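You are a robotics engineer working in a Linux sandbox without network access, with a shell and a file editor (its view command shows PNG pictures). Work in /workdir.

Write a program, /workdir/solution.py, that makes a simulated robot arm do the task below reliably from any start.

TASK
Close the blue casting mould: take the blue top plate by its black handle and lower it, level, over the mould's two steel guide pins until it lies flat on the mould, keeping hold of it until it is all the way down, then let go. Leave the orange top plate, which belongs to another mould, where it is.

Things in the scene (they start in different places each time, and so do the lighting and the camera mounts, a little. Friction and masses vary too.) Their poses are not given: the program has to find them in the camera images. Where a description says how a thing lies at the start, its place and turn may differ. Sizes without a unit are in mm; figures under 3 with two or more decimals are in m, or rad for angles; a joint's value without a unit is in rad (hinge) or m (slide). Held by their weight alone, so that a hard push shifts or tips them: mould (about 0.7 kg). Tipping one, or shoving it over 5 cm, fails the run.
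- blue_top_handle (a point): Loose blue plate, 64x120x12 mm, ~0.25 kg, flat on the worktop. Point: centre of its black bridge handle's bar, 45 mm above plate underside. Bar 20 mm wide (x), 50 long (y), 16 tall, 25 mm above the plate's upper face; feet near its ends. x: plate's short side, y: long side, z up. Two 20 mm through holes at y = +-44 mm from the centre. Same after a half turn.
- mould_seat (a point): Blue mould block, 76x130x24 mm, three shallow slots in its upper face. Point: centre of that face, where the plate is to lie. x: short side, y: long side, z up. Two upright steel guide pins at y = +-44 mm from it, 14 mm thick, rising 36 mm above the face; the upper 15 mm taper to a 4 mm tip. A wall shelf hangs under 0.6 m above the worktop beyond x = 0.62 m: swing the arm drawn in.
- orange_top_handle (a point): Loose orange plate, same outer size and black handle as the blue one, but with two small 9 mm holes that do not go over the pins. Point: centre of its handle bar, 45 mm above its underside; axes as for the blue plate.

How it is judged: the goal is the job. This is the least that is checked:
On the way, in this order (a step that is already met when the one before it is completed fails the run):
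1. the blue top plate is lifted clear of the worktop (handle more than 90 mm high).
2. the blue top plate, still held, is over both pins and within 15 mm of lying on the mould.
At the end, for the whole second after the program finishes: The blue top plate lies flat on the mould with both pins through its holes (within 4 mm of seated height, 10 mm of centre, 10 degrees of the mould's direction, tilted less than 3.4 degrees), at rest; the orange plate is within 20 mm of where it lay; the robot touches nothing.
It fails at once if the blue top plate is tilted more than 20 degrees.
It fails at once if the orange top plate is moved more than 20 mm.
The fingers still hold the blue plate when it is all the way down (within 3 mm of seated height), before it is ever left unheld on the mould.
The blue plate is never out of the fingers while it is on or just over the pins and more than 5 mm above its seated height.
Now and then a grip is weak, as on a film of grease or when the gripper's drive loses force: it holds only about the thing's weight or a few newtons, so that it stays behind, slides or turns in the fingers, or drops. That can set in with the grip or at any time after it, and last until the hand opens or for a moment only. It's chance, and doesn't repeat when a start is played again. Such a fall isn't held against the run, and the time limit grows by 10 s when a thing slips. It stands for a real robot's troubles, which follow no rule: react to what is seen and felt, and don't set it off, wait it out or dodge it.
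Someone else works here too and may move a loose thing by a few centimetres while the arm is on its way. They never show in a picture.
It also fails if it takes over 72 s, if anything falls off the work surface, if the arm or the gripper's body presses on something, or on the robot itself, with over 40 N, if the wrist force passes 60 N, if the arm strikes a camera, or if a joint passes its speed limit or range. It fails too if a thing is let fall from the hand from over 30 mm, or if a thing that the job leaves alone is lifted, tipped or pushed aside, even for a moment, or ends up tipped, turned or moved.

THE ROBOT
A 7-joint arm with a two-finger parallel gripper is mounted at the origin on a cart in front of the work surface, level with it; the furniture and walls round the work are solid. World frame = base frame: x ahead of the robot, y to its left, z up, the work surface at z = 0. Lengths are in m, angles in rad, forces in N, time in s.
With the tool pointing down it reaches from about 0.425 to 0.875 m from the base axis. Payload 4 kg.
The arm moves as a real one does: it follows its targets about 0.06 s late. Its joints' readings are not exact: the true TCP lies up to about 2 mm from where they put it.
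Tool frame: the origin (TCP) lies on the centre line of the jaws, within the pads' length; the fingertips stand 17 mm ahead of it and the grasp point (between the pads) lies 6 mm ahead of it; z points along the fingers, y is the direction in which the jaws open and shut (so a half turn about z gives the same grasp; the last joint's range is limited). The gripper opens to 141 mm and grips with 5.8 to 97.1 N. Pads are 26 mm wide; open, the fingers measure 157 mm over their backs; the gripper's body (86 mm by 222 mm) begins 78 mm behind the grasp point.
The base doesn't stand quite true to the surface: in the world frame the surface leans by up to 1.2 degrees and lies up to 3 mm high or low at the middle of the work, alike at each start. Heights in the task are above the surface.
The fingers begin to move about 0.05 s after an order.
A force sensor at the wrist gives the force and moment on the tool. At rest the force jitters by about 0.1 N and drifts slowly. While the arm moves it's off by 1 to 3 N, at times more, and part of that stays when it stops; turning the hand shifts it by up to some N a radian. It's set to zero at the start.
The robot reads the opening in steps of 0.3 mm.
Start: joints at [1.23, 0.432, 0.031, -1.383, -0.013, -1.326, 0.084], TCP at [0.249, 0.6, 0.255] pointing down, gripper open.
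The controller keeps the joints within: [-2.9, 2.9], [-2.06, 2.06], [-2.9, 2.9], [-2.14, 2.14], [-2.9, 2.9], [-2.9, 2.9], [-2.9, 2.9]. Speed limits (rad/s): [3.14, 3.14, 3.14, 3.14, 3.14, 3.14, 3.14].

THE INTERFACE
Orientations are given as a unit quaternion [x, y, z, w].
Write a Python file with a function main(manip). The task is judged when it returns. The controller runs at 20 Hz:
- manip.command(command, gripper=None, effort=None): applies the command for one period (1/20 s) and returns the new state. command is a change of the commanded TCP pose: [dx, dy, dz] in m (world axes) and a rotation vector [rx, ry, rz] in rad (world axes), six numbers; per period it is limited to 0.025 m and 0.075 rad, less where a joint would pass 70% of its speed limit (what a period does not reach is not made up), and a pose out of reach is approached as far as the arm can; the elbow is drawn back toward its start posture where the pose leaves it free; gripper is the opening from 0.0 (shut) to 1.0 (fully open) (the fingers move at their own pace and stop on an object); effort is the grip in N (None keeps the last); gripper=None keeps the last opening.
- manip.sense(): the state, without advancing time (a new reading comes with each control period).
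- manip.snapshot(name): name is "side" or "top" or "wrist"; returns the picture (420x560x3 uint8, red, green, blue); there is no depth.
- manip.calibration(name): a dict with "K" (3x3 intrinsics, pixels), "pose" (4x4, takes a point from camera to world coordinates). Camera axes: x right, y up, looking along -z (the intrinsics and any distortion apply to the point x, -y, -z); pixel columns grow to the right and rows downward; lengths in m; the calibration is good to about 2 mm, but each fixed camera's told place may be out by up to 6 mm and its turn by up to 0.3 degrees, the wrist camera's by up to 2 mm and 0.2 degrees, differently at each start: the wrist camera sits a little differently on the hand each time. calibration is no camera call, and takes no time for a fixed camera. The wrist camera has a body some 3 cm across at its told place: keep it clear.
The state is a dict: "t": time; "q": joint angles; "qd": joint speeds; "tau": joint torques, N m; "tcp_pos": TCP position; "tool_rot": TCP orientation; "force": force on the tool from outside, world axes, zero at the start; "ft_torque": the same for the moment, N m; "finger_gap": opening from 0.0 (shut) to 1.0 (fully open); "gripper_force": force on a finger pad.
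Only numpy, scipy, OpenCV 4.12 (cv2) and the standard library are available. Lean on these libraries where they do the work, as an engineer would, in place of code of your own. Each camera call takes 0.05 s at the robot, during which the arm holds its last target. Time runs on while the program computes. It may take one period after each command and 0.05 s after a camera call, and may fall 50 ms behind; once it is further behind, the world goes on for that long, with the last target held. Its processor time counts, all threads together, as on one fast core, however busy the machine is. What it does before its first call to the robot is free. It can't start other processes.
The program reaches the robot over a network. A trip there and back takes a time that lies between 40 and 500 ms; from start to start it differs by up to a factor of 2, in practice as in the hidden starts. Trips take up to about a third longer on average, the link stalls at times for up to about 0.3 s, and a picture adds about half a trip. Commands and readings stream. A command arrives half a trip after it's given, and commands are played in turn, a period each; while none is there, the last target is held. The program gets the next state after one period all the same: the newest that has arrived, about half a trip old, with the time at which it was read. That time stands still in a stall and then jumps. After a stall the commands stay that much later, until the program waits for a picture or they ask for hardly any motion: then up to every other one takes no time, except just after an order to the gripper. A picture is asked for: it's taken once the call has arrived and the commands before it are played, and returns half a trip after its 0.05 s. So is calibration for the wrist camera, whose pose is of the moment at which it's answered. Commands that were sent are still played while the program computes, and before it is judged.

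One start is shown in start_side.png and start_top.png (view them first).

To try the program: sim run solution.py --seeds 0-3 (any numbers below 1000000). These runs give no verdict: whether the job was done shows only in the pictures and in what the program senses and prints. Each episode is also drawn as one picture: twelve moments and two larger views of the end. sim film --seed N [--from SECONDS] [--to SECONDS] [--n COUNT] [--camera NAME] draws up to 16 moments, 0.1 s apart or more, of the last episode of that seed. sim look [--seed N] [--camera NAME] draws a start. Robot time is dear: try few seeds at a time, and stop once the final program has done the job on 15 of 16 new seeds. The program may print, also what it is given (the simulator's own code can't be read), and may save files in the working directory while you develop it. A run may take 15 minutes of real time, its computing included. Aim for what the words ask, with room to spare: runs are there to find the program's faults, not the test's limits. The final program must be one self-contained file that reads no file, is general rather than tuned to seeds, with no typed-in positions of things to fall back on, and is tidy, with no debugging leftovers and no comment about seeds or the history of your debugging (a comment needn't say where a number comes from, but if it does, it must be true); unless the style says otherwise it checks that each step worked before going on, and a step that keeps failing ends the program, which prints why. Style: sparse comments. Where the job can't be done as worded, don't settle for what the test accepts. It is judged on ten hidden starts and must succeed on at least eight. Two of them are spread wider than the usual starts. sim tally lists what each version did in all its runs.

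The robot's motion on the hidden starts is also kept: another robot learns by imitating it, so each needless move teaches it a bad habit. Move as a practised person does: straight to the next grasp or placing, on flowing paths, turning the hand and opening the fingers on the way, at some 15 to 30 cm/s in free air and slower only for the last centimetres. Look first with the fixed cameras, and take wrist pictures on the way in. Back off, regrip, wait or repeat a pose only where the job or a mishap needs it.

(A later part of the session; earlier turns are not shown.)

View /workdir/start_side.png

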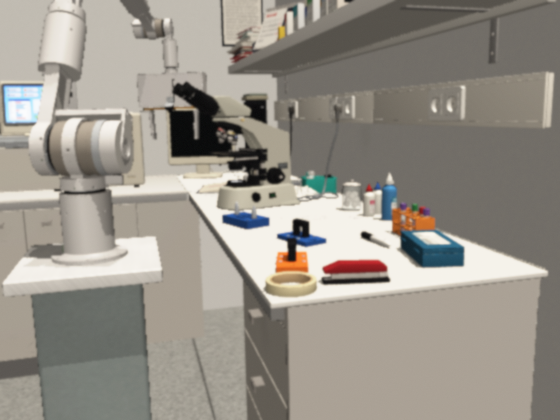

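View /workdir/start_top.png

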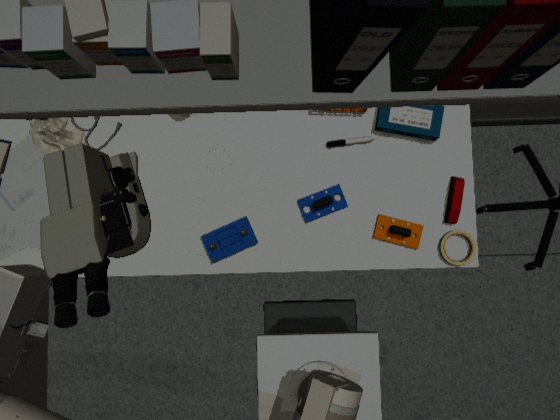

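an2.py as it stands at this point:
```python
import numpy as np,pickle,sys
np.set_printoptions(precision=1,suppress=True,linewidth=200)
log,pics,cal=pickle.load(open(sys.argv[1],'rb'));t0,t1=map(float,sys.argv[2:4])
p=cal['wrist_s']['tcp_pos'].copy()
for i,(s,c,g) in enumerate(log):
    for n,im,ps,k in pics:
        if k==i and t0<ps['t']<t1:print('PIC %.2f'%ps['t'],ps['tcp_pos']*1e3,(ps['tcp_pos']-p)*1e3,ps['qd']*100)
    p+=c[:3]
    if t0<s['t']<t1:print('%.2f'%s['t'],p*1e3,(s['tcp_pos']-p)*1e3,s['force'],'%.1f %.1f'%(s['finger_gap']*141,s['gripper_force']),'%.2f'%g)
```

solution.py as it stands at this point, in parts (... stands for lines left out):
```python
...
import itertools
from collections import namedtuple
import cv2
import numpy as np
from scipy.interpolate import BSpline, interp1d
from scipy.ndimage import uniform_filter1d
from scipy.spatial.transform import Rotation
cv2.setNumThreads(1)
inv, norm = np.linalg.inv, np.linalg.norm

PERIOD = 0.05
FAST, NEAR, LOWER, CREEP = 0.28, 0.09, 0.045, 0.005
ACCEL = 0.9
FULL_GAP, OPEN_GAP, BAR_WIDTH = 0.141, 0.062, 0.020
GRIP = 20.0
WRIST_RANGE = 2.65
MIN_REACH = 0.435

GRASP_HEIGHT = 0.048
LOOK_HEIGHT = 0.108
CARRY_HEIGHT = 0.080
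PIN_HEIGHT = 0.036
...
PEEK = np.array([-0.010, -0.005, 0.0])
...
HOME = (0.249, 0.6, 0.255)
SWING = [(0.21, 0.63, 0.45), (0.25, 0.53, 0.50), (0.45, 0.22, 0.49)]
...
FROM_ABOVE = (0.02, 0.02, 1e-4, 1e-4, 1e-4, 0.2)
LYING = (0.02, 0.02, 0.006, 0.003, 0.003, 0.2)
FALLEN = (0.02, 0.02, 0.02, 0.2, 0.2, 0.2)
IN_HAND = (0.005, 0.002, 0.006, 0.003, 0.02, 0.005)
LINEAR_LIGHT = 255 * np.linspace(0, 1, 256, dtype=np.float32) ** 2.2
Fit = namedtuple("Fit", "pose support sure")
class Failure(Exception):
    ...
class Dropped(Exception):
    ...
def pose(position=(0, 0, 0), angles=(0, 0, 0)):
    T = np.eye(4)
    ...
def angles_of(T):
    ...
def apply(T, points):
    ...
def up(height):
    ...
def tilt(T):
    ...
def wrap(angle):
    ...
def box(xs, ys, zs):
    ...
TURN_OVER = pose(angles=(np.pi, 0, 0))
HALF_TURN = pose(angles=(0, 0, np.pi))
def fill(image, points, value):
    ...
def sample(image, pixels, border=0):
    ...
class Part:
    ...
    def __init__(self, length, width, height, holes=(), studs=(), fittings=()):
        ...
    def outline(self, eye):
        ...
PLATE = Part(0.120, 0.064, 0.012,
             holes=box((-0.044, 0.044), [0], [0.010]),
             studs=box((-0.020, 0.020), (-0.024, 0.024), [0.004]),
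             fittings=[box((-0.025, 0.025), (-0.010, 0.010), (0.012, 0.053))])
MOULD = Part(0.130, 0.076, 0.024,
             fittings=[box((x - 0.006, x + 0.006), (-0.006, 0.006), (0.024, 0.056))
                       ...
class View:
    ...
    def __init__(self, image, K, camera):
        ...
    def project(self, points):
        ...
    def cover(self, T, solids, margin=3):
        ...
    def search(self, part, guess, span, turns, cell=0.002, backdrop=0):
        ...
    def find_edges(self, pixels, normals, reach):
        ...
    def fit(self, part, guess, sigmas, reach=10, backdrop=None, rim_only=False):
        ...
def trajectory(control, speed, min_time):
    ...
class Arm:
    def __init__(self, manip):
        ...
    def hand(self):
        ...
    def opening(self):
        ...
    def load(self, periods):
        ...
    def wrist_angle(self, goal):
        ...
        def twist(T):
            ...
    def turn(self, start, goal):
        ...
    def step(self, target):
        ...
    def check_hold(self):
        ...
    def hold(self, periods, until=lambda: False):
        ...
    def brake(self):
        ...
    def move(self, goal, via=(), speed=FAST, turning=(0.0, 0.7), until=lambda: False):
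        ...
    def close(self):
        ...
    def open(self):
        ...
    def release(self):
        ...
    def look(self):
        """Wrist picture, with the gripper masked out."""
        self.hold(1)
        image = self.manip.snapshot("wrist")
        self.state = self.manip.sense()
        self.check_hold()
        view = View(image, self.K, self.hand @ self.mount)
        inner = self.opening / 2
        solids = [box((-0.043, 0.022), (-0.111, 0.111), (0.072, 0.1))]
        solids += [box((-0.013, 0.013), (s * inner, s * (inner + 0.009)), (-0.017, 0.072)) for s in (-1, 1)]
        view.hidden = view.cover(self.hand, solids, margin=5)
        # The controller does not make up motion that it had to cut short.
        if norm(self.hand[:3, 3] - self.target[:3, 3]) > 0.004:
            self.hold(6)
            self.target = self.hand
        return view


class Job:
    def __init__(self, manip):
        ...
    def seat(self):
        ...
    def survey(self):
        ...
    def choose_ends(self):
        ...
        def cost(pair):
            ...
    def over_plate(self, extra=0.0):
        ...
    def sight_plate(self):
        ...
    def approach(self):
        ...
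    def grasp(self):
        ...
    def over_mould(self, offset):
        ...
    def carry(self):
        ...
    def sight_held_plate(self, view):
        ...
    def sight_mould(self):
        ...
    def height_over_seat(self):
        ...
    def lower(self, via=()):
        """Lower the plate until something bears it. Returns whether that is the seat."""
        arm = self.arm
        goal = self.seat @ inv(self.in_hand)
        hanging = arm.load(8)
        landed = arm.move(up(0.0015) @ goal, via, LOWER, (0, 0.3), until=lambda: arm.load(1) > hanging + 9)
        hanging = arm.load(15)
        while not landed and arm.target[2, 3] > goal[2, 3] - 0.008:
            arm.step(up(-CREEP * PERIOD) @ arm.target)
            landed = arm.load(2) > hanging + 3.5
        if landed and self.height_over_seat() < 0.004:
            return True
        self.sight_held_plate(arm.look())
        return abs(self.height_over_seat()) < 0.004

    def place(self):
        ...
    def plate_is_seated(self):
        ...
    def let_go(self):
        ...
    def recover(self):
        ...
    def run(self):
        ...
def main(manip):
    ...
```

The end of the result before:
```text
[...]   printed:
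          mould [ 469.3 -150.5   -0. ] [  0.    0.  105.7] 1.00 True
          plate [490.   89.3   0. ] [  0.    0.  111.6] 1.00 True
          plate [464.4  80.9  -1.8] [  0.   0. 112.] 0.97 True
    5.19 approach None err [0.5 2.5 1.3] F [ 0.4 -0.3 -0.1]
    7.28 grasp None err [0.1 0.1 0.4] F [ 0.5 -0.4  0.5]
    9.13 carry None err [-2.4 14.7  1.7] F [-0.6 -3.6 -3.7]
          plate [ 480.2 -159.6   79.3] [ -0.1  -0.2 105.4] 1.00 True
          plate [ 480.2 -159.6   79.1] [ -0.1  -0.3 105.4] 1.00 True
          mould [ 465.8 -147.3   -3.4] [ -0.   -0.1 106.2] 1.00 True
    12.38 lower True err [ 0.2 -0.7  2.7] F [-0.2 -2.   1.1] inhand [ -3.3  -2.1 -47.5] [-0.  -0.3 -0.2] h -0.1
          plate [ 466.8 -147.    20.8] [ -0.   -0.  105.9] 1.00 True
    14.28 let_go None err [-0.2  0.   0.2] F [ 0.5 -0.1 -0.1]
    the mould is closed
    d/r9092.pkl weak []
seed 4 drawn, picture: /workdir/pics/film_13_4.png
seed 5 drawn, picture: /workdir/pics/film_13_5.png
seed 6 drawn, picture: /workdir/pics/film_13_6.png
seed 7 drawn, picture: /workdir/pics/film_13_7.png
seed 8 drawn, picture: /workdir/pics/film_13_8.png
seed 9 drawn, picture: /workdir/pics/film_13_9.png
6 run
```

```bash
cd /workdir; for f in 7522 3217 1057 8831 1529 9092; do python3 an2.py d/r$f.pkl 1 20 | grep -A2 PIC | cut -c1-100 | head -7; echo; done; python3 an2.py d/r8831.pkl 11.2 13.4
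```

```text
PIC 5.49 [520.1  65.3 109. ] [3.4 1.  0.7] [-1.5  0.7 -1.  -0.  -0.5  1.   0.9]
5.53 [516.8  64.4 108.2] [3.4 0.4 0.7] [ 1.  -0.8 -0.3] 62.0 0.0 0.44
5.60 [517.   64.5 107.6] [ 3.1 -0.3  1. ] [0.8 0.2 0.1] 62.0 0.0 0.44
--
PIC 9.83 [442.4 317.4 124.6] [ 3.4 -3.   0.3] [-0.   0.4 -0.1  0.3 -0.1 -0.  -0.1]
9.93 [439.  320.6 124.2] [ 3.5 -3.1  0.3] [ 0.8 -0.2 -2.9] 19.9 20.0 0.00
9.98 [438.9 321.  124. ] [ 3.6 -3.5  0.5] [ 1.  -0.9 -2.9] 19.9 20.0 0.00

PIC 5.35 [413.1 209.6 109.2] [ 3.9 -2.7  0.8] [-0.1  0.6  0.2 -0.3  0.1  0.2 -0. ]
5.40 [409.1 212.3 108.2] [ 3.8 -2.7  0.8] [ 0.9 -0.4 -0.5] 62.0 0.0 0.44
5.45 [409.2 212.4 107.5] [ 3.7 -2.7  1.3] [ 1.1 -0.4 -0.2] 62.0 0.0 0.44
--
PIC 9.99 [ 524.1 -110.5  126.9] [ 3.3 -1.4  0.3] [ 4.9  0.4  0.2  0.4 -0.2 -0.5  1.3]
10.07 [ 520.8 -109.   126.5] [3.9 0.5 0.4] [ 1.2  2.2 -3.1] 19.9 20.0 0.00
10.15 [ 520.8 -108.6  126.2] [ 3.9 -0.5  0.6] [ 0.7 -0.5 -3.3] 19.9 20.0 0.00

PIC 4.97 [404.7 282.7 109.5] [ 4.1 -2.5  1.2] [ 0.4  0.6  0.1 -0.5  0.3  0.3  0.5]
5.04 [400.6 285.2 108.2] [ 3.8 -2.5  1. ] [ 0.3  0.1 -0.1] 62.0 0.0 0.44
5.09 [400.5 285.3 107.5] [ 3.7 -2.6  1.5] [ 0.1 -0.3  0.1] 62.0 0.0 0.44
--
PIC 9.98 [ 490.2 -191.6  130.4] [ 3.2 -1.9  0.3] [ 3.5  0.   0.2 -0.2 -0.2 -0.3  0.3]
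10.12 [ 487.  -189.6  130. ] [4.1 0.9 0.4] [ 1.2  2.  -2.8] 19.9 20.0 0.00
10.14 [ 486.9 -189.2  129.7] [4.  0.4 0.6] [ 0.8  0.2 -3.1] 19.9 20.0 0.00

PIC 5.57 [575.1 -51.7 109. ] [ 3.7 -1.5  0.6] [ 2.8 -0.   0.1 -0.2 -0.8  0.1  0.5]
5.68 [571.4 -50.2 108.2] [3.9 1.  0.8] [ 0.8 -0.9 -0.3] 62.0 0.0 0.44
5.72 [571.3 -50.1 107.5] [4.  1.7 1.3] [0.5 1.5 0.4] 62.0 0.0 0.44
--
PIC 9.63 [ 502.3 -234.9  125.8] [ 3.4 -1.1  0.4] [ 3.9  0.6  0.4  0.2 -0.6  0.2  0.1]
9.74 [ 498.9 -233.6  125.4] [4.9 1.2 0.3] [ 1.5  2.3 -2.6] 19.9 20.0 0.00
9.81 [ 498.9 -233.3  125.1] [ 4.6 -0.1  0.5] [ 0.5 -1.  -2.7] 19.9 20.0 0.00

PIC 5.86 [ 379.4 -196.9  109.2] [ 3.6 -2.3  0.9] [ 3.   0.6  0.1 -0.3  0.1  0.6  0.1]
5.90 [ 375.9 -194.5  108.2] [ 3.8 -1.9  0.9] [ 1.1 -0.1  0.2] 62.0 0.0 0.44
5.95 [ 376.2 -194.1  107.9] [ 3.8 -1.5  1.1] [ 1.2 -0.4  0.1] 62.0 0.0 0.44
--
PIC 11.02 [500.4 336.5 123.4] [ 2.8 -1.8 -0. ] [-1.3  0.2  1.  -0.2 -1.3 -0.5  0.5]
11.02 [497.5 338.4 123.4] [ 2.9 -1.9  0. ] [ 1.5  0.3 -2. ] 19.9 20.0 0.00
11.27 [497.2 338.8 123.4] [ 3.6 -3.   0.1] [ 1.4  0.1 -2.2] 19.9 20.0 0.00

PIC 5.19 [490.5  91.8 109.3] [ 3.5 -0.3  1. ] [ 5.3  0.7  0.1 -0.5  0.   0.3  0. ]
5.28 [486.8  92.  108.2] [3.5 0.2 0.7] [ 0.7 -0.5 -0.1] 62.0 0.0 0.44
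5.33 [486.3  91.9 108. ] [3.9 0.  0.8] [ 0.8 -0.2  0. ] 62.0 0.0 0.44
--
PIC 9.62 [ 477.2 -157.   126.8] [ 3.4 -1.1  0.3] [ 4.5  0.1  0.2 -0.  -0.6 -1.1 -0.1]
9.74 [ 473.7 -155.9  126.4] [3.5 0.9 0.2] [ 1.1  0.3 -3.2] 19.9 20.0 0.00
9.78 [ 473.4 -155.6  126.2] [3.4 0.1 0.4] [ 0.2 -0.7 -3.1] 19.9 20.0 0.00

11.21 [ 498.1 -218.7   74.2] [ 3.2 -2.7 13.1] [-0.6 -0.7 -1.7] 19.9 20.0 0.00
11.26 [ 498.1 -218.7   72.5] [ 3.1 -3.1 12.5] [ 0.2 -0.9 -2. ] 19.9 20.0 0.00
11.32 [ 498.1 -218.7   71.1] [ 3.2 -3.1 11.3] [ 0.7 -1.  -2.3] 19.9 20.0 0.00
11.37 [ 498.1 -218.7   70. ] [ 3.1 -3.  10.1] [-0.1 -0.3 -2.7] 19.9 20.0 0.00
11.37 [ 498.1 -218.7   69.2] [ 3.1 -3.  10.9] [-0.1 -0.3 -2.7] 19.9 20.0 0.00
11.37 [ 498.1 -218.7   68.8] [ 3.1 -3.  11.3] [-0.1 -0.3 -2.7] 19.9 20.0 0.00
11.37 [ 498.1 -218.7   68.6] [ 3.1 -3.  11.5] [-0.1 -0.3 -2.7] 19.9 20.0 0.00
11.37 [ 498.1 -218.7   68.4] [ 3.1 -3.  11.7] [-0.1 -0.3 -2.7] 19.9 20.0 0.00
11.37 [ 498.1 -218.7   68.1] [ 3.1 -3.  12. ] [-0.1 -0.3 -2.7] 19.9 20.0 0.00
11.62 [ 498.1 -218.7   67.9] [ 2.9 -2.9  3.1] [ 0.5 -0.4 -2.9] 19.9 20.0 0.00
11.68 [ 498.1 -218.7   67.6] [ 3.  -3.   3.4] [ 0.3 -0.9 -2.1] 19.9 20.0 0.00
11.77 [ 498.1 -218.7   67.4] [ 3.  -3.   3.6] [ 0.1 -1.1 -2.6] 19.9 20.0 0.00
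11.80 [ 498.1 -218.7   67.1] [ 3.1 -3.   3.8] [-0.3 -1.2 -1.6] 19.9 20.0 0.00
11.86 [ 498.1 -218.7   66.9] [ 3.2 -3.2  3.1] [-0.1 -0.7 -2.3] 19.9 20.0 0.00
11.89 [ 498.1 -218.7   66.6] [ 3.2 -3.2  2.9] [-0.3 -0.2 -2.7] 19.9 20.0 0.00
11.93 [ 498.1 -218.7   66.4] [ 3.2 -3.2  2.8] [ 0.7 -0.6 -2.6] 19.9 20.0 0.00
12.01 [ 498.1 -218.7   66.1] [ 3.2 -3.2  2.6] [ 0.1 -0.8 -2.3] 19.9 20.0 0.00
12.06 [ 498.1 -218.7   65.9] [ 3.2 -3.2  2.6] [ 0.1 -0.7 -2.5] 19.9 20.0 0.00
12.11 [ 498.1 -218.7   65.6] [ 3.2 -3.2  2.6] [ 0.2 -0.6 -2.2] 19.9 20.0 0.00
12.16 [ 498.1 -218.7   65.4] [ 3.2 -3.2  2.6] [ 0.4 -0.7 -2.2] 19.9 20.0 0.00
12.19 [ 498.1 -218.7   65.1] [ 3.2 -3.2  2.7] [ 0.3 -0.9 -2. ] 19.9 20.0 0.00
12.22 [ 498.1 -218.7   64.9] [ 3.2 -3.2  2.8] [ 0.1 -0.8 -2.5] 19.9 20.0 0.00
12.30 [ 498.1 -218.7   64.6] [ 3.1 -3.2  2.6] [ 0.2 -0.7 -2.1] 19.9 20.0 0.00
12.34 [ 498.1 -218.7   64.4] [ 3.1 -3.2  2.7] [ 0.1 -0.6 -2.3] 19.9 20.0 0.00
12.38 [ 498.1 -218.7   64.1] [ 3.1 -3.2  2.8] [-0.  -0.7 -1.1] 19.9 20.0 0.00
12.45 [ 498.1 -218.7   63.9] [ 3.1 -3.3  2.9] [-0.4 -0.7  0.8] 19.9 20.0 0.00
12.48 [ 498.1 -218.7   63.6] [ 3.1 -3.3  3.1] [-0.5 -0.4  1.6] 19.9 20.0 0.00
12.56 [ 498.1 -218.7   63.6] [ 3.2 -3.4  3. ] [-0.7 -0.2  4.6] 19.9 20.0 0.44
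12.60 [ 498.1 -218.7   63.6] [ 3.2 -3.4  2.9] [-0.9 -0.2  6.2] 19.9 20.0 0.44
12.65 [ 498.1 -218.7   63.6] [ 3.2 -3.4  2.9] [-1.4  0.1  8.1] 19.9 20.0 0.44
12.70 [ 498.1 -218.7   63.6] [ 3.3 -3.4  2.9] [-2.2  0.2 10.3] 19.9 20.0 0.44
12.75 [ 498.1 -218.7   63.6] [ 3.3 -3.4  2.9] [-2.3  0.5 11.7] 19.9 20.0 0.44
12.81 [ 498.1 -218.7   63.6] [ 3.3 -3.4  2.8] [-2.9  1.  14.1] 19.9 20.0 0.44
12.86 [ 498.1 -218.7   63.6] [ 3.3 -3.4  2.8] [-3.2  1.2 16.2] 19.9 20.0 0.44
12.91 [ 498.1 -218.7   63.6] [ 3.4 -3.5  2.8] [-3.5  1.5 17.1] 19.9 20.0 0.44
12.95 [ 498.1 -218.7   63.6] [ 3.5 -3.6  2.8] [-3.6  1.6 18.2] 19.9 20.0 0.44
13.00 [ 498.1 -218.7   63.6] [ 3.8 -3.7  2.5] [ 0.6 -1.1  1.9] 20.5 0.3 0.44
13.06 [ 498.1 -218.7   63.6] [ 5.  -3.4  0.8] [ 0.8 -0.5 -0.8] 25.8 0.0 0.44
13.11 [ 498.1 -218.7   63.8] [ 5.2 -2.8  0.5] [ 0.5 -0.5  0.6] 32.1 0.0 0.44
13.15 [ 498.1 -218.7   64.3] [ 5.2 -2.1 -0.3] [ 0.4 -0.2 -0.1] 37.7 0.0 0.44
13.20 [ 498.1 -218.7   65.6] [ 5.3 -1.  -1.8] [ 0.7 -0.6 -0.2] 44.6 0.0 0.44
13.25 [ 498.1 -218.7   67.9] [ 5.3  0.3 -4.1] [ 1.   0.8 -0. ] 51.8 0.0 0.44
13.31 [ 498.1 -218.7   71.4] [ 4.9  0.2 -7.8] [ 0.9 -0.3 -0.4] 58.7 0.0 0.44
13.34 [ 498.1 -218.7   76.4] [  4.6  -0.4 -12.8] [ 0.7 -1.  -0.1] 60.4 0.0 0.44
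```

```bash
cd /workdir; python3 - <<'E'
s=open('solution.py').read()
def rep(a,b):
    global s
    assert s.count(a)==1,a
    s=s.replace(a,b)
rep('GRIP = 20.0','GRIP = 14.0  # light enough that the pads give way before the wrist is overloaded')
rep('up(0.0015) @ goal','up(0.001) @ goal')
rep('''        while not landed and arm.target[2, 3] > goal[2, 3] - 0.008:
            arm.step(up(-CREEP * PERIOD) @ arm.target)
            landed = arm.load(2) > hanging + 3.5
''','''        for _ in range(60):
            if landed or arm.target[2, 3] < goal[2, 3] - 0.008:
                break
            # Readings come late: never lead them by more than a gentle press.
            lead = arm.hand[2, 3] - arm.target[2, 3]
            arm.step(up(-CREEP * PERIOD if lead < 0.004 else 0) @ arm.target)
            landed = arm.load(2) > hanging + 3.5
''')
rep('''self.target[:3, 3]) > 0.004:''','''self.target[:3, 3]) > 0.006:''')
open('solution.py','w').write(s)
E
cat > inj.py <<'E'

def tamper(s,g,e):
    if g==0 and s.log and s.log[-1][0]['gripper_force']>5 and not hasattr(s,'n'):s.n=0
    if hasattr(s,'n'):
        s.n+=1
        if AT<=s.n<AT+LEN:
            if s.n==AT:print('INJECT',s.log[-1][0]['t'],s.log[-1][0]['tcp_pos']*1e3)
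            return .022/.141,e
    return g,e
Rec.tamper=tamper
E
mk(){ (cat solution.py hooks.py inj.py; echo "AT,LEN=$1,$2") > inj_$1.py; sim run inj_$1.py --seeds $3; }
mk 3 9 3; mk 25 4 1; mk 56 3 2
```

```text
seed 3: ran (20.47 s, 0.23 s of it while the program computed)
  peaks (forces smoothed over 0.04 s; joint_speed as a share of its limit): {'wrist_N': 13.88, 'joint_speed': 0.21}; upsets: ['blue_top was moved 25 mm at 4.5 s']
  printed:
          mould [458.6 -14.9   0. ] [ 0.   0.  94.8] 1.00 True
          plate [ 437.6 -212.4    0. ] [ 0.  -0.  78.3] 1.00 True
          plate [ 426.3 -182.    -4. ] [ 0.  -0.1 78.4] 0.99 True
    5.78 approach None err [0.8 1.  1.3] F [ 0.7 -0.7 -0.1]
    7.81 grasp None err [0.3 0.2 0.5] F [-0.6 -0.2  2.2]
    INJECT 7.8833 [ 426.6 -181.9   44.5]
    the plate slipped out of the fingers, fetching it again
          plate [ 427.6 -181.8   -4. ] [ 0.  -0.1 78.7] 0.98 True
    10.18 recover None err [0.2 0.3 0.5] F [ 0.3 -0.4 -0.1]
    12.29 grasp None err [0.3 0.2 0.4] F [ 0.9 -0.5 -0.6]
    13.87 carry None err [ -2.3 -12.2   0.4] F [-0.1  0.2 -2.9]
          plate [465.5 -27.5  77.3] [-0.1 -0.4 94.6] 1.00 True
          plate [465.5 -27.5  77.2] [-0.1 -0.5 94.6] 1.00 True
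          mould [460.7  -8.2   0.3] [-0.  -0.  94.8] 1.00 True
    17.23 lower True err [0.8 0.2 2.6] F [ 0.2 -0.6  1.5] inhand [ -3.   -0.8 -47.1] [ 0.  -0.5  0.1] h -0.7
          plate [461.8  -7.7  22.9] [-0.  -0.  94.9] 1.00 True
    19.02 let_go None err [0.1 0.3 0.1] F [ 1.  -0.3 -0. ]
    the mould is closed
    d/r2202.pkl weak [('7.79', 14.0), ('7.81', 14.0), ('7.88', 14.0), ('12.18', 14.0), ('12.24', 14.0), ('12.29', 14.0), ('12.31', 14.0), ('12.38', 14.0), ('12.44', 14.0), ('12.49', 14.0), ('12.54', 14.0), ('12.57', 14.0)]
seed 3 drawn, picture: /workdir/pics/film_14_3.png
1 run
seed 1: ran (20.65 s, 0.24 s of it while the program computed)
  peaks (forces smoothed over 0.04 s; joint_speed as a share of its limit): {'wrist_N': 12.99, 'joint_speed': 0.23}
  printed:
          mould [447.5 120.1   0. ] [  0.   -0.  115.6] 1.00 True
          plate [ 412.8 -179.5    0. ] [ 0.   0.  80.5] 1.00 True
          plate [ 417.5 -186.4   -5.4] [-0.   0.  80.6] 1.00 True
    5.75 approach None err [0.6 0.5 1.4] F [ 0.9  0.4 -0.2]
    7.60 grasp None err [0.7 0.1 0.4] F [1.2 0.1 0.5]
    INJECT 8.7583 [ 426.1 -136.6  123. ]
    the plate slipped out of the fingers, fetching it again
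          plate [441.2 -19.9  -3.6] [-0.   0.  98.4] 0.98 True
    10.90 recover None err [0.1 1.1 0.5] F [ 1.2 -0.1  0.2]
    13.13 grasp None err [0.2 0.3 0.4] F [ 1.1 -0.   0.7]
    14.59 carry None err [ -1.  -10.1   1.4] F [ 1.1  1.8 -3.4]
          plate [460.9 106.8  76.4] [ -0.1  -0.3 115.5] 0.77 True
          plate [460.9 106.7  76.3] [ -0.1  -0.2 115.5] 0.77 True
          mould [452.1 117.3  -0.1] [ -0.   -0.  115.1] 1.00 True
    17.53 lower True err [0.5 0.  2.4] F [ 1.3 -0.5  1. ] inhand [  0.2   0.5 -46.7] [-0.  -0.5  0. ] h 0.1
          plate [452.9 117.9  23.6] [ -0.   -0.  114.9] 1.00 True
    19.18 let_go None err [0.1 0.3 0. ] F [1.  0.2 0.1]
    the mould is closed
    d/r5792.pkl weak [('7.55', 14.0), ('7.60', 14.0), ('7.66', 14.0), ('7.70', 14.0), ('7.73', 14.0), ('7.77', 14.0), ('7.83', 14.0), ('7.87', 14.0), ('7.94', 14.0), ('8.00', 14.0), ('8.05', 14.0), ('8.10', 14.0)]
seed 1 drawn, picture: /workdir/pics/film_15_1.png
1 run
seed 2: ran (35.09 s, 0.81 s of it while the program computed)
  peaks (forces smoothed over 0.04 s; joint_speed as a share of its limit): {'wrist_N': 50.48, 'joint_speed': 0.19}; upsets: ['blue_top was moved 19 mm at 4.8 s']
  printed:
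          mould [480.1 287.    0. ] [-0.   0.  66.6] 1.00 True
          plate [517.7 -12.6   0. ] [ 0.  -0.  62.3] 1.00 True
          plate [530.5 -20.2  -4.2] [-0.  -0.  62.6] 0.97 True
    5.67 approach None err [0.7 3.1 0.9] F [ 0.8 -0.8 -0.1]
    7.70 grasp None err [ 0.3  0.2 -0.6] F [0.8 0.2 3.1]
    9.84 carry None err [  5.1 -28.7   3.4] F [ 0.7  0.5 -2.9]
          plate [480.1 274.2  78.4] [-0.1 -0.2 66.4] 1.00 True
          plate [480.1 274.2  78.2] [-0.1 -0.3 66.4] 1.00 True
          mould [473.6 282.    1.2] [-0.  -0.  66.6] 1.00 True
    INJECT 11.075 [481.  275.9 124. ]
    the plate slipped out of the fingers, fetching it again
          plate [460.4 285.6  29.5] [ 0.  -0.  68.4] 0.79 True
          plate [460.9 287.9  34. ] [ 1.7 -4.7 67.4] 0.83 True
          plate [460.9 287.9  34.1] [ 1.8 -4.7 67.4] 0.83 True
          plate [459.  286.9  35.4] [11.4  3.  66.9] 0.93 True
    13.08 recover None err [-0.4  1.3  0. ] F [ 0.6 -0.  -0.3]
    15.21 grasp None err [-0.1  1.1  0.6] F [-0.5  0.5  2. ]
    the plate slipped out of the fingers, fetching it again
          plate [460.5 285.7  29.6] [-0.  -0.1 68.2] 0.76 True
          plate [461.2 288.3  37.3] [ 0.6 -6.8 67.3] 0.82 True
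          plate [460.9 288.1  37.7] [ 1.8 -5.6 67.2] 0.83 True
          plate [460.9 288.2  37.8] [ 1.8 -5.6 67.2] 0.83 True
    17.38 recover None err [-0.1  0.8  0.5] F [ 0.5 -0.1 -0.1]
    19.93 grasp None err [-0.2  1.1  0.4] F [0.4 0.4 0.2]
    20.88 carry None err [-10.5   8.1  -2.6] F [-0.2 -0.7 -2.3]
          plate [474.2 265.6  69.8] [-0.1  2.5 66.4] 1.00 True
          plate [474.2 265.5  69.6] [-0.1  2.5 66.4] 1.00 True
          mould [462.4 283.    1.7] [-0.  -0.  67.1] 1.00 True
    the plate slipped out of the fingers, fetching it again
          plate [459.4 285.   26.7] [ 0.  -0.  67.1] 1.00 True
    24.68 recover None err [-0.2  0.7 -0.2] F [ 0.6 -0.3 -0.1]
    27.08 grasp None err [ 0.2 -0.2  0.5] F [ 0.7 -0.1  0.9]
    28.06 carry None err [-3.5 12.9 -8. ] F [ 0.2 -0.7 -2. ]
          plate [464.9 271.2  81. ] [-0.1 -0.2 66.8] 1.00 True
          plate [464.9 271.2  80.9] [-0.1 -0.3 66.8] 1.00 True
          mould [460.2 283.5   1.4] [-0. -0. 67.] 1.00 True
    31.52 lower True err [0.6 0.6 3.3] F [ 0.8 -0.7  2.5] inhand [ -0.7  -1.  -49.7] [-0.  -0.3 -0.1] h 0.1
          plate [461.  284.5  25.4] [ 0.  -0.  67.2] 1.00 True
    33.59 let_go None err [0.1 0.  0.2] F [ 0.5 -0.2 -0.5]
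    the mould is closed
    d/r9955.pkl weak [('7.63', 14.0), ('7.67', 14.0), ('7.70', 14.0), ('7.75', 14.0), ('7.83', 14.0), ('7.88', 14.0), ('7.94', 14.0), ('7.98', 14.0), ('7.99', 14.0), ('8.04', 14.0), ('8.14', 14.0), ('8.19', 14.0)]
seed 2 drawn, picture: /workdir/pics/film_16_2.png
1 run
```

```bash
cd /workdir; python3 an2.py d/r9955.pkl 11 28.5 | awk 'NR%2==0 || /PIC/' | cut -c1-95; python3 -c "
import pickle,cv2,numpy as np
log,pics,cal=pickle.load(open('d/r9955.pkl','rb'))
ims=[cv2.resize(p[1][90:340,170:450,::-1],None,fx=1.7,fy=1.7) for p in pics[2:]];ims+=[ims[0]*0]*8
cv2.imwrite('a.png',np.vstack([np.hstack(ims[:4]),np.hstack(ims[4:8])]))"; cp d/r9955.pkl d/messy.pkl; sim film --seed 2 --from 11 --to 24 --n 16 --camera wrist
```

View /workdir/a.png

```text
11.07 [471.8 287.2 115.3] [  9.2 -11.2   8.7] [ 0.9 -0.7 -2.6] 19.9 14.0 0.00
11.18 [471.2 288.1 111.2] [  8.9 -10.9  11.8] [ 0.7 -0.6 -2.7] 19.9 14.0 0.16
11.28 [471.  288.4 106.8] [ 7.7 -7.8 14.8] [ 1.   0.1 -2.5] 19.9 14.0 0.00
11.36 [471.  288.4 102.4] [ 7.  -4.5 17.9] [ 0.8 -0.5 -2.6] 19.9 14.0 0.00
11.46 [471.  288.4  97.9] [ 5.2 -2.3 18.7] [ 0.6  0.2 -2.5] 19.9 14.0 0.00
11.55 [471.  288.4  93.4] [ 4.6 -1.5 19.5] [ 1.  -0.   0.7] 21.6 0.0 0.00
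11.68 [471.  288.4  89. ] [ 4.  -1.9 18. ] [ 0.2 -0.6 -0.1] 17.2 0.0 0.00
11.77 [471.  288.4  86.7] [ 3.8 -2.3 15.9] [0.7 0.  0.6] 5.5 0.0 0.44
11.88 [471.  288.4  87.5] [ 3.8 -2.7 10.1] [ 1.1 -0.5  0.3] 0.6 0.0 0.44
11.94 [471.1 288.5  91.2] [ 3.7 -2.8  5.7] [-3.3 -0.8 26.1] 0.6 12.9 0.44
12.02 [471.3 288.7  99.6] [ 4.  -2.9 -2.9] [-7.9 -2.4 43.5] 0.6 21.7 0.44
12.17 [471.6 288.9 110.8] [  9.1  -3.  -14.1] [-0.9 -3.9 41.2] 4.4 21.0 0.44
12.25 [471.8 289.1 121. ] [ 13.3  -5.4 -24. ] [ 4.3 -3.8 33.2] 14.7 16.6 0.44
12.36 [471.9 289.3 127. ] [ 15.7  -8.7 -29.7] [ 7.8 -1.6 24.3] 29.9 12.5 0.44
12.47 [472.  289.3 129. ] [  5.7 -10.  -30.6] [ 2.3 -4.8 -1.9] 45.4 0.0 0.44
12.55 [472.  289.3 129.1] [ -0.8  -5.5 -24.1] [-1.9  1.6 -1.1] 57.1 0.0 0.44
PIC 13.08 [474.5 287.8 128.8] [ 2.5 -1.6 -0.3] [ 0.3 -0.3  0.2  0.4 -0.2 -0.1  0.8]
13.33 [472.1 289.2 129.2] [ 2.8 -1.7  0. ] [ 0.5 -0.4  0.1] 62.0 0.0 0.44
13.47 [472.8 288.7 129. ] [ 2.3 -1.5  0.2] [ 1.  -0.4 -0.2] 62.0 0.0 0.44
13.55 [473.4 288.1 127. ] [ 1.8 -1.   2.3] [ 0.6 -0.4 -0.2] 62.0 0.0 0.44
13.66 [473.4 287.5 122.5] [ 1.9 -0.7  6.8] [ 0.8 -0.2  0.1] 62.0 0.0 0.44
13.77 [472.5 287.3 115.6] [ 2.8 -0.7 13.8] [ 0.7 -0.1 -0.8] 62.0 0.0 0.44
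13.88 [470.9 287.6 107.3] [ 4.9 -2.7 24.6] [ 0.2 -0.6  0.8] 62.0 0.0 0.44
13.97 [469.1 287.8  99. ] [ 7.8 -3.7 31.5] [ 0.1 -0.4  0.9] 62.0 0.0 0.44
14.07 [467.6 288.   91.5] [11.1 -4.  35.2] [ 1.4 -0.5  1. ] 62.0 0.0 0.44
14.18 [466.5 288.2  86.3] [12.1 -5.2 32.9] [1.4 0.  0.7] 62.0 0.0 0.44
14.28 [465.9 288.3  83.4] [12.5 -7.8 26.6] [ 1.1  0.3 -0.4] 62.0 0.0 0.44
14.38 [465.8 288.3  82.7] [11.4 -7.6 19.5] [ 2.3 -2.1  0.3] 62.0 0.0 0.44
14.47 [465.8 288.3  82.7] [ 6.7 -2.  11.3] [ 0.5 -0.8 -0.1] 62.0 0.0 0.00
14.58 [465.8 288.3  82.7] [ 3.7 -0.1  4.7] [ 0.5 -0.3 -0.5] 62.0 0.0 0.00
14.68 [465.8 288.3  82.7] [ 3.  -0.7  1.6] [ 0.9 -0.3 -0.4] 62.0 0.0 0.00
14.78 [465.8 288.3  82.7] [ 2.7 -0.9  0.5] [ 0.9 -0.8 -0.2] 61.8 0.0 0.00
14.88 [465.8 288.3  82.7] [ 2.7 -0.9  0.5] [ 0.6 -0.1 -0.1] 53.2 0.0 0.00
14.97 [465.8 288.3  82.7] [ 2.9 -1.5  0.4] [ 0.6 -0.6  0.1] 39.6 0.0 0.00
15.07 [465.8 288.3  82.7] [ 2.9 -1.6  0.3] [0.1 0.6 1.2] 25.5 0.5 0.00
15.16 [465.8 288.3  82.7] [ 2.9 -1.7  0.3] [-0.6  0.3  1.8] 21.6 13.6 0.00
15.24 [465.8 288.3  82.8] [ 2.9 -1.7  0.1] [-0.9  0.4  2. ] 21.6 13.6 0.00
15.36 [465.8 288.3  84.8] [ 3.1 -2.  -1.8] [-0.8  0.8  2.8] 21.9 9.3 0.00
15.47 [465.8 288.3  90.9] [ 3.1 -2.2 -8. ] [-0.6  0.8  2.8] 21.9 9.2 0.00
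15.57 [465.8 288.2 101.7] [  3.1  -2.3 -18.9] [-0.9  1.   2.6] 21.9 9.2 0.00
15.67 [466.  287.6 114.1] [  2.9  -1.8 -31.2] [-0.6  1.   2.9] 21.9 9.2 0.00
15.78 [466.9 285.2 123.7] [  1.3  -0.5 -40.3] [ 1.3  0.5 -0.3] 21.6 9.2 0.00
15.87 [468.4 281.1 128.4] [ -0.9   2.2 -38.3] [ 0.9 -0.4  0.4] 20.5 9.2 0.00
15.97 [469.2 279.1 129.2] [  0.3   3.8 -26.4] [ 1.3 -0.5 -0.2] 5.5 0.0 0.44
16.02 [469.1 279.2 129.9] [  2.8   2.1 -18.4] [ 1.6 -2.6  2.6] 1.7 0.0 0.44
16.13 [468.7 279.8 133.4] [  3.6   1.9 -10.7] [-0.2 -0.1  0.2] 0.6 0.0 0.44
16.27 [467.8 281.2 141.2] [  3.8  -0.  -10.8] [ 0.8  0.8 -0.2] 0.6 0.0 0.44
16.38 [466.5 283.1 151.6] [  4.1  -4.6 -20.7] [ 0.  -1.1 -0.2] 7.2 0.0 0.44
16.47 [465.4 284.8 161.1] [  7.6  -6.4 -29.9] [ 1.2 -0.6 -0.5] 18.3 0.0 0.44
16.54 [464.7 285.8 166.7] [  8.1  -9.  -33.7] [ 0.5 -1.  -0.8] 28.8 0.0 0.44
16.63 [464.5 286.2 168.6] [  8.5  -9.8 -30.7] [-0.1 -0.2  0.2] 41.8 0.0 0.44
16.77 [464.5 286.2 168.7] [  7.6  -7.3 -18.9] [ 0.8 -0.5  0.6] 59.0 0.0 0.44
PIC 17.38 [467.4 284.2 168.8] [ 2.9 -2.   0.1] [-0.9  0.1 -0.   0.3 -0.1 -0.1 -0. ]
17.68 [464.5 286.2 168.5] [ 3.5 -2.6  0.5] [ 0.7 -0.3 -0.1] 62.0 0.0 0.44
17.74 [464.1 285.9 166.7] [ 4.  -2.4  2.4] [ 0.8 -0.6  0.1] 62.0 0.0 0.44
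17.86 [463.1 285.2 162.4] [ 4.9 -1.8  6.6] [ 0.6 -0.3 -0. ] 62.0 0.0 0.44
17.98 [461.7 284.3 155.7] [ 6.4 -0.8 13.4] [ 0.6 -0.3 -0. ] 62.0 0.0 0.44
18.05 [460.  283.2 147.3] [ 8.1  0.2 21.8] [ 0.7 -0.1  0.1] 62.0 0.0 0.44
18.17 [458.6 282.4 138.6] [10.1  1.7 29.7] [ 1.  -0.5  1.2] 62.0 0.0 0.44
18.27 [457.6 282.2 129.8] [10.3  1.7 33.7] [0.7 0.  0.5] 62.0 0.0 0.44
18.38 [457.2 282.6 121. ] [ 8.6 -0.4 34.6] [ 1.1 -0.5  0.5] 62.0 0.0 0.44
18.46 [457.2 283.4 112.2] [ 6.5 -3.1 36.4] [1.3 0.3 0.4] 62.0 0.0 0.44
18.56 [457.3 284.3 103.4] [ 4.4 -6.2 36.7] [ 0.7  0.2 -0.7] 62.0 0.0 0.44
18.68 [457.4 285.1  95.4] [ 4.2 -8.3 37. ] [ 0.1 -1.4  0.3] 62.0 0.0 0.44
18.77 [457.4 285.7  89.7] [ 4.7 -8.  35. ] [1.4 0.6 0.3] 62.0 0.0 0.44
18.85 [457.4 286.   86.6] [ 4.3 -7.5 30.8] [ 1.4 -0.2 -0.2] 62.0 0.0 0.44
18.97 [457.4 286.1  85.8] [ 3.5 -5.  20.3] [ 1.   0.1 -0.4] 62.0 0.0 0.44
18.97 [457.4 286.1  85.8] [ 3.5 -5.  20.3] [ 1.   0.1 -0.4] 62.0 0.0 0.00
19.17 [457.4 286.1  85.8] [ 3.2 -3.2  4.9] [ 0.5 -0.3  0.2] 62.0 0.0 0.00
19.26 [457.4 286.1  85.8] [ 3.  -3.   1.9] [ 0.4 -0.7 -0.7] 62.0 0.0 0.00
19.34 [457.4 286.1  85.8] [ 3.3 -2.8  1.9] [ 0.7 -0.7  0.5] 62.0 0.0 0.00
19.47 [457.4 286.1  85.8] [ 3.3 -2.3  0.3] [ 0.9 -0.4  0.1] 62.0 0.0 0.00
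19.57 [457.4 286.1  85.8] [ 3.2 -2.   0.2] [ 0.7 -0.2 -0.1] 56.2 0.0 0.00
19.68 [457.4 286.1  85.8] [ 2.9 -1.7  0.1] [ 0.6 -0.4  0.1] 40.7 0.0 0.00
19.77 [457.4 286.1  85.8] [ 2.8 -1.5  0.1] [ 0.8 -0.3  0.2] 27.7 0.0 0.00
19.88 [457.4 286.1  85.8] [ 2.8 -1.6  0. ] [0.3 0.3 0.5] 19.9 14.0 0.00
19.97 [457.4 286.1  85.9] [ 2.8 -1.9 -0.1] [0.4 0.2 0.1] 19.9 14.0 0.00
20.05 [457.4 286.1  87.9] [ 2.9 -2.1 -2.1] [ 0.6 -0.   0.7] 19.9 14.0 0.00
20.18 [457.4 286.1  94. ] [ 3.  -2.4 -8.2] [0.3 0.5 1.1] 19.9 14.0 0.00
20.25 [457.6 286.  104.5] [  2.9  -2.4 -18.7] [0.8 0.4 1.5] 19.9 14.0 0.00
20.38 [458.3 285.3 116.1] [  2.2  -2.  -30.3] [0.5 0.3 0.7] 19.9 14.0 0.00
20.46 [460.8 283.1 124.8] [ -0.4  -0.  -38.9] [ 1.3  0.3 -3.1] 19.9 14.0 0.00
20.54 [464.5 279.6 128.7] [ -4.9   2.9 -38.9] [ 1.9 -0.1 -5.2] 19.9 14.0 0.00
20.66 [468.2 276.4 129.5] [ -8.4   5.9 -26. ] [ 1.5  0.2 -2.6] 19.9 14.0 0.00
20.77 [470.6 274.1 129.5] [-10.6   7.1 -11.9] [ 0.1  0.6 -2.5] 19.9 13.9 0.00
20.88 [471.2 273.6 129.5] [-7.6  5.3 -2.9] [-0.2 -0.7 -2.3] 19.9 13.9 0.00
PIC 21.48 [474.5 271.3 129.7] [ 3.3 -2.3  0.2] [ 0.1  0.1 -0.1  0.1  0.1 -0.4  0. ]
21.61 [470.8 274.1 129.6] [ 3.7 -2.9  0.1] [ 0.7 -0.2 -3. ] 19.9 13.9 0.00
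21.72 [469.6 275.5 130. ] [ 4.9 -4.4 -0.3] [ 0.7 -0.5 -2.4] 19.9 13.9 0.00
21.82 [467.7 277.9 130.6] [ 6.9 -6.8 -0.9] [ 0.8 -0.  -2.7] 19.9 13.9 0.00
21.92 [465.  281.2 131.1] [  9.5 -10.1  -1.4] [ 0.9 -0.4 -2.7] 19.9 13.9 0.00
22.02 [462.3 284.5 130.8] [ 12.3 -13.3  -1.2] [ 0.3 -0.8 -2.6] 19.9 13.9 0.00
22.12 [460.3 287.  129.1] [ 14.3 -14.1   0.6] [ 1.2 -0.4 -2.3] 19.9 14.0 0.00
22.21 [459.1 288.5 126. ] [ 13.2 -13.7   4.1] [ 1.1 -0.8 -2.5] 19.9 13.9 0.00
22.32 [458.7 289.  121.8] [  9.  -10.2   9.1] [ 1.1 -0.7 -1.9] 19.9 14.0 0.00
22.43 [458.7 289.  117.4] [ 5.4 -6.7 12.9] [ 0. -0. -3.] 19.9 13.9 0.00
22.53 [458.7 289.  112.9] [ 4.9 -5.  16.5] [ 1.1 -0.9 -2.9] 19.9 14.0 0.00
22.63 [458.7 289.  108.4] [ 3.8 -2.9 19.4] [ 0.3  0.1 -2. ] 19.9 13.9 0.00
22.73 [458.7 289.  103.9] [ 3.7 -2.3 20.7] [ 0.5  0.  -2.5] 19.9 13.9 0.00
22.79 [458.7 289.   99.4] [ 3.6 -2.3 22.1] [ 0.1 -0.8 -2.1] 19.9 13.9 0.00
22.93 [458.7 289.   94.9] [ 3.4 -2.4 19.6] [ 0.6 -0.6 -3. ] 19.9 14.0 0.00
23.02 [458.7 289.   91.1] [ 3.3 -2.3 18.5] [ 0.  -0.7 -1.3] 19.9 14.0 0.00
23.12 [458.7 289.   89.7] [ 3.8 -2.2 15.6] [ 0.6 -0.7  1. ] 4.4 0.0 0.44
23.18 [458.7 289.   90.3] [ 3.7 -2.  12.5] [0.7 0.1 0. ] 1.7 0.0 0.44
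23.30 [458.7 289.   93.8] [ 3.5 -2.1  3.4] [-2.4 -0.1 21.8] 0.6 14.4 0.44
23.41 [458.7 289.  102.2] [ 3.7 -2.1 -5.3] [-10.3  -3.5  42.7] 0.6 21.3 0.44
23.52 [458.8 289.1 116.9] [  4.6  -2.5 -20.1] [-10.1  -5.1  47.4] 2.8 23.5 0.44
23.62 [458.9 289.2 134.9] [  9.7  -5.  -37.8] [ 3.3 -3.1 28.2] 14.7 13.9 0.44
23.73 [459.  289.3 151.8] [ 12.5  -7.3 -54.2] [ 5.6 -0.9  7.2] 29.9 3.2 0.44
23.82 [459.  289.4 163.5] [  2.1  -5.8 -65.1] [-0.8 -0.8 -2.7] 42.9 0.0 0.44
23.92 [459.1 289.4 169.1] [ -1.4  -2.1 -60.6] [-0.9  0.1 -0.9] 55.9 0.0 0.44
24.01 [459.1 289.5 170.9] [  0.7  -2.9 -46.4] [ 0.8 -1.6 -0.9] 61.2 0.0 0.44
24.12 [459.1 289.5 171. ] [  1.8  -1.4 -26.1] [ 1.9 -0.1  1. ] 62.0 0.0 0.44
PIC 24.68 [461.9 287.4 170.5] [ 2.8 -2.1 -0.5] [ 0.  -0.4 -0.3  0.3 -0.  -0.3 -0.1]
24.74 [459.  289.4 170.8] [ 2.9 -2.1 -0.1] [ 0.7 -0.4  0.2] 62.0 0.0 0.44
24.80 [458.9 289.4 169. ] [ 3.1 -2.   1.9] [ 0.7 -0.2 -0. ] 62.0 0.0 0.44
24.93 [458.7 289.2 164.6] [ 3.4 -1.9  6.4] [ 0.7 -0.3  0.2] 62.0 0.0 0.44
25.02 [458.3 289.  157.8] [ 3.9 -1.8 13.3] [ 0.7 -0.3 -0.1] 62.0 0.0 0.44
25.06 [457.9 288.7 149.4] [ 4.4 -1.5 21.7] [ 0.7 -0.4  0.1] 62.0 0.0 0.44
25.23 [457.4 288.4 140.6] [ 6.1 -0.7 30.3] [ 1.  -0.4  0.2] 62.0 0.0 0.44
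25.32 [457.  288.1 131.9] [ 6.9 -0.2 37.2] [ 0.5 -0.4 -0.7] 62.0 0.0 0.44
25.42 [456.7 287.9 123.1] [ 6.4 -0.7 43. ] [ 0.7 -0.3  1.6] 62.0 0.0 0.44
25.54 [456.5 287.8 114.4] [ 6.  -1.3 40.7] [ 0.2 -0.5  0.4] 62.0 0.0 0.44
25.62 [456.4 287.8 105.6] [ 5.4 -1.9 42.1] [ 0.6 -0.3  0. ] 62.0 0.0 0.44
25.74 [456.4 287.8  96.8] [ 4.5 -2.3 39.2] [ 0.8 -0.4  1.1] 62.0 0.0 0.44
25.83 [456.4 287.8  88.2] [ 4.  -2.5 39.6] [ 0.5 -0.4  0.2] 62.0 0.0 0.44
25.91 [456.4 287.8  81.4] [ 3.8 -2.7 39.8] [ 0.8 -0.7 -0.3] 62.0 0.0 0.44
26.04 [456.4 287.8  77. ] [ 3.6 -2.8 32.4] [ 0.  -0.1  0.2] 62.0 0.0 0.44
26.12 [456.4 287.8  75.2] [ 3.6 -2.9 27.7] [ 0.3 -1.1  0.6] 62.0 0.0 0.44
26.23 [456.4 287.8  75. ] [ 3.6 -3.  17.6] [ 0.3 -0.6 -0. ] 62.0 0.0 0.00
26.32 [456.4 287.8  75. ] [ 3.6 -3.2 10.8] [ 0.5 -0.4 -0.3] 62.0 0.0 0.00
26.37 [456.4 287.8  75. ] [ 3.5 -3.3  7.4] [ 0.7 -0.3 -0.9] 62.0 0.0 0.00
26.52 [456.4 287.8  75. ] [ 3.6 -3.3  1.1] [ 0.8 -0.4 -0.1] 62.0 0.0 0.00
26.62 [456.4 287.8  75. ] [ 3.7 -3.2  0.2] [ 0.7 -0.6 -0.1] 62.0 0.0 0.00
26.73 [456.4 287.8  75. ] [ 3.7 -3.2  0.2] [ 0.6 -0.7  0.2] 53.2 0.0 0.00
26.83 [456.4 287.8  75. ] [ 3.7 -3.1  0.2] [ 0.8 -0.6  0.1] 39.6 0.0 0.00
26.93 [456.4 287.8  75. ] [ 3.6 -2.9  0.2] [ 0.5 -0.4  0. ] 25.5 0.0 0.00
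27.03 [456.4 287.8  75. ] [ 3.2 -3.   0.2] [ 0.2 -0.2  0.8] 19.9 14.0 0.00
27.13 [456.4 287.8  75.2] [ 3.2 -3.   0. ] [ 0.6 -0.5  0.8] 19.9 14.0 0.00
27.23 [456.4 287.8  77. ] [ 3.2 -3.  -1.8] [ 0.3 -0.4  1.2] 19.9 14.0 0.00
27.33 [456.4 287.8  82.7] [ 3.2 -3.  -7.5] [ 0.8 -1.1  1.1] 19.9 14.0 0.00
27.44 [456.4 287.7  93.8] [  3.1  -2.8 -18.6] [ 0.8 -1.2  0.9] 19.9 14.0 0.00
27.51 [456.5 287.5 107.6] [  3.   -2.4 -32.4] [ 0.7 -0.9  1.1] 19.9 14.0 0.00
27.61 [456.8 286.4 119.8] [  2.6  -1.1 -44.5] [ 1.1 -1.2  1.1] 19.9 14.0 0.00
27.73 [457.7 283.3 127. ] [ -0.6   1.  -48.8] [ 0.8  0.4 -4.8] 19.9 14.0 0.00
27.83 [458.7 279.6 129.7] [ -1.4   4.8 -39.8] [-0.3 -1.1 -3.8] 19.9 14.0 0.00
27.92 [459.6 276.4 130. ] [ -1.7   9.1 -27.3] [ 0.   0.4 -3.2] 19.9 14.0 0.00
28.01 [460.1 274.7 130. ] [ -0.9  10.5 -14. ] [ 1.5 -0.3 -2. ] 19.9 14.0 0.00
28.12 [460.1 274.6 130. ] [-0.   8.5 -3.8] [ 0.1 -0.  -1.6] 19.9 14.0 0.00
picture: /workdir/pics/part_0_2.png
```

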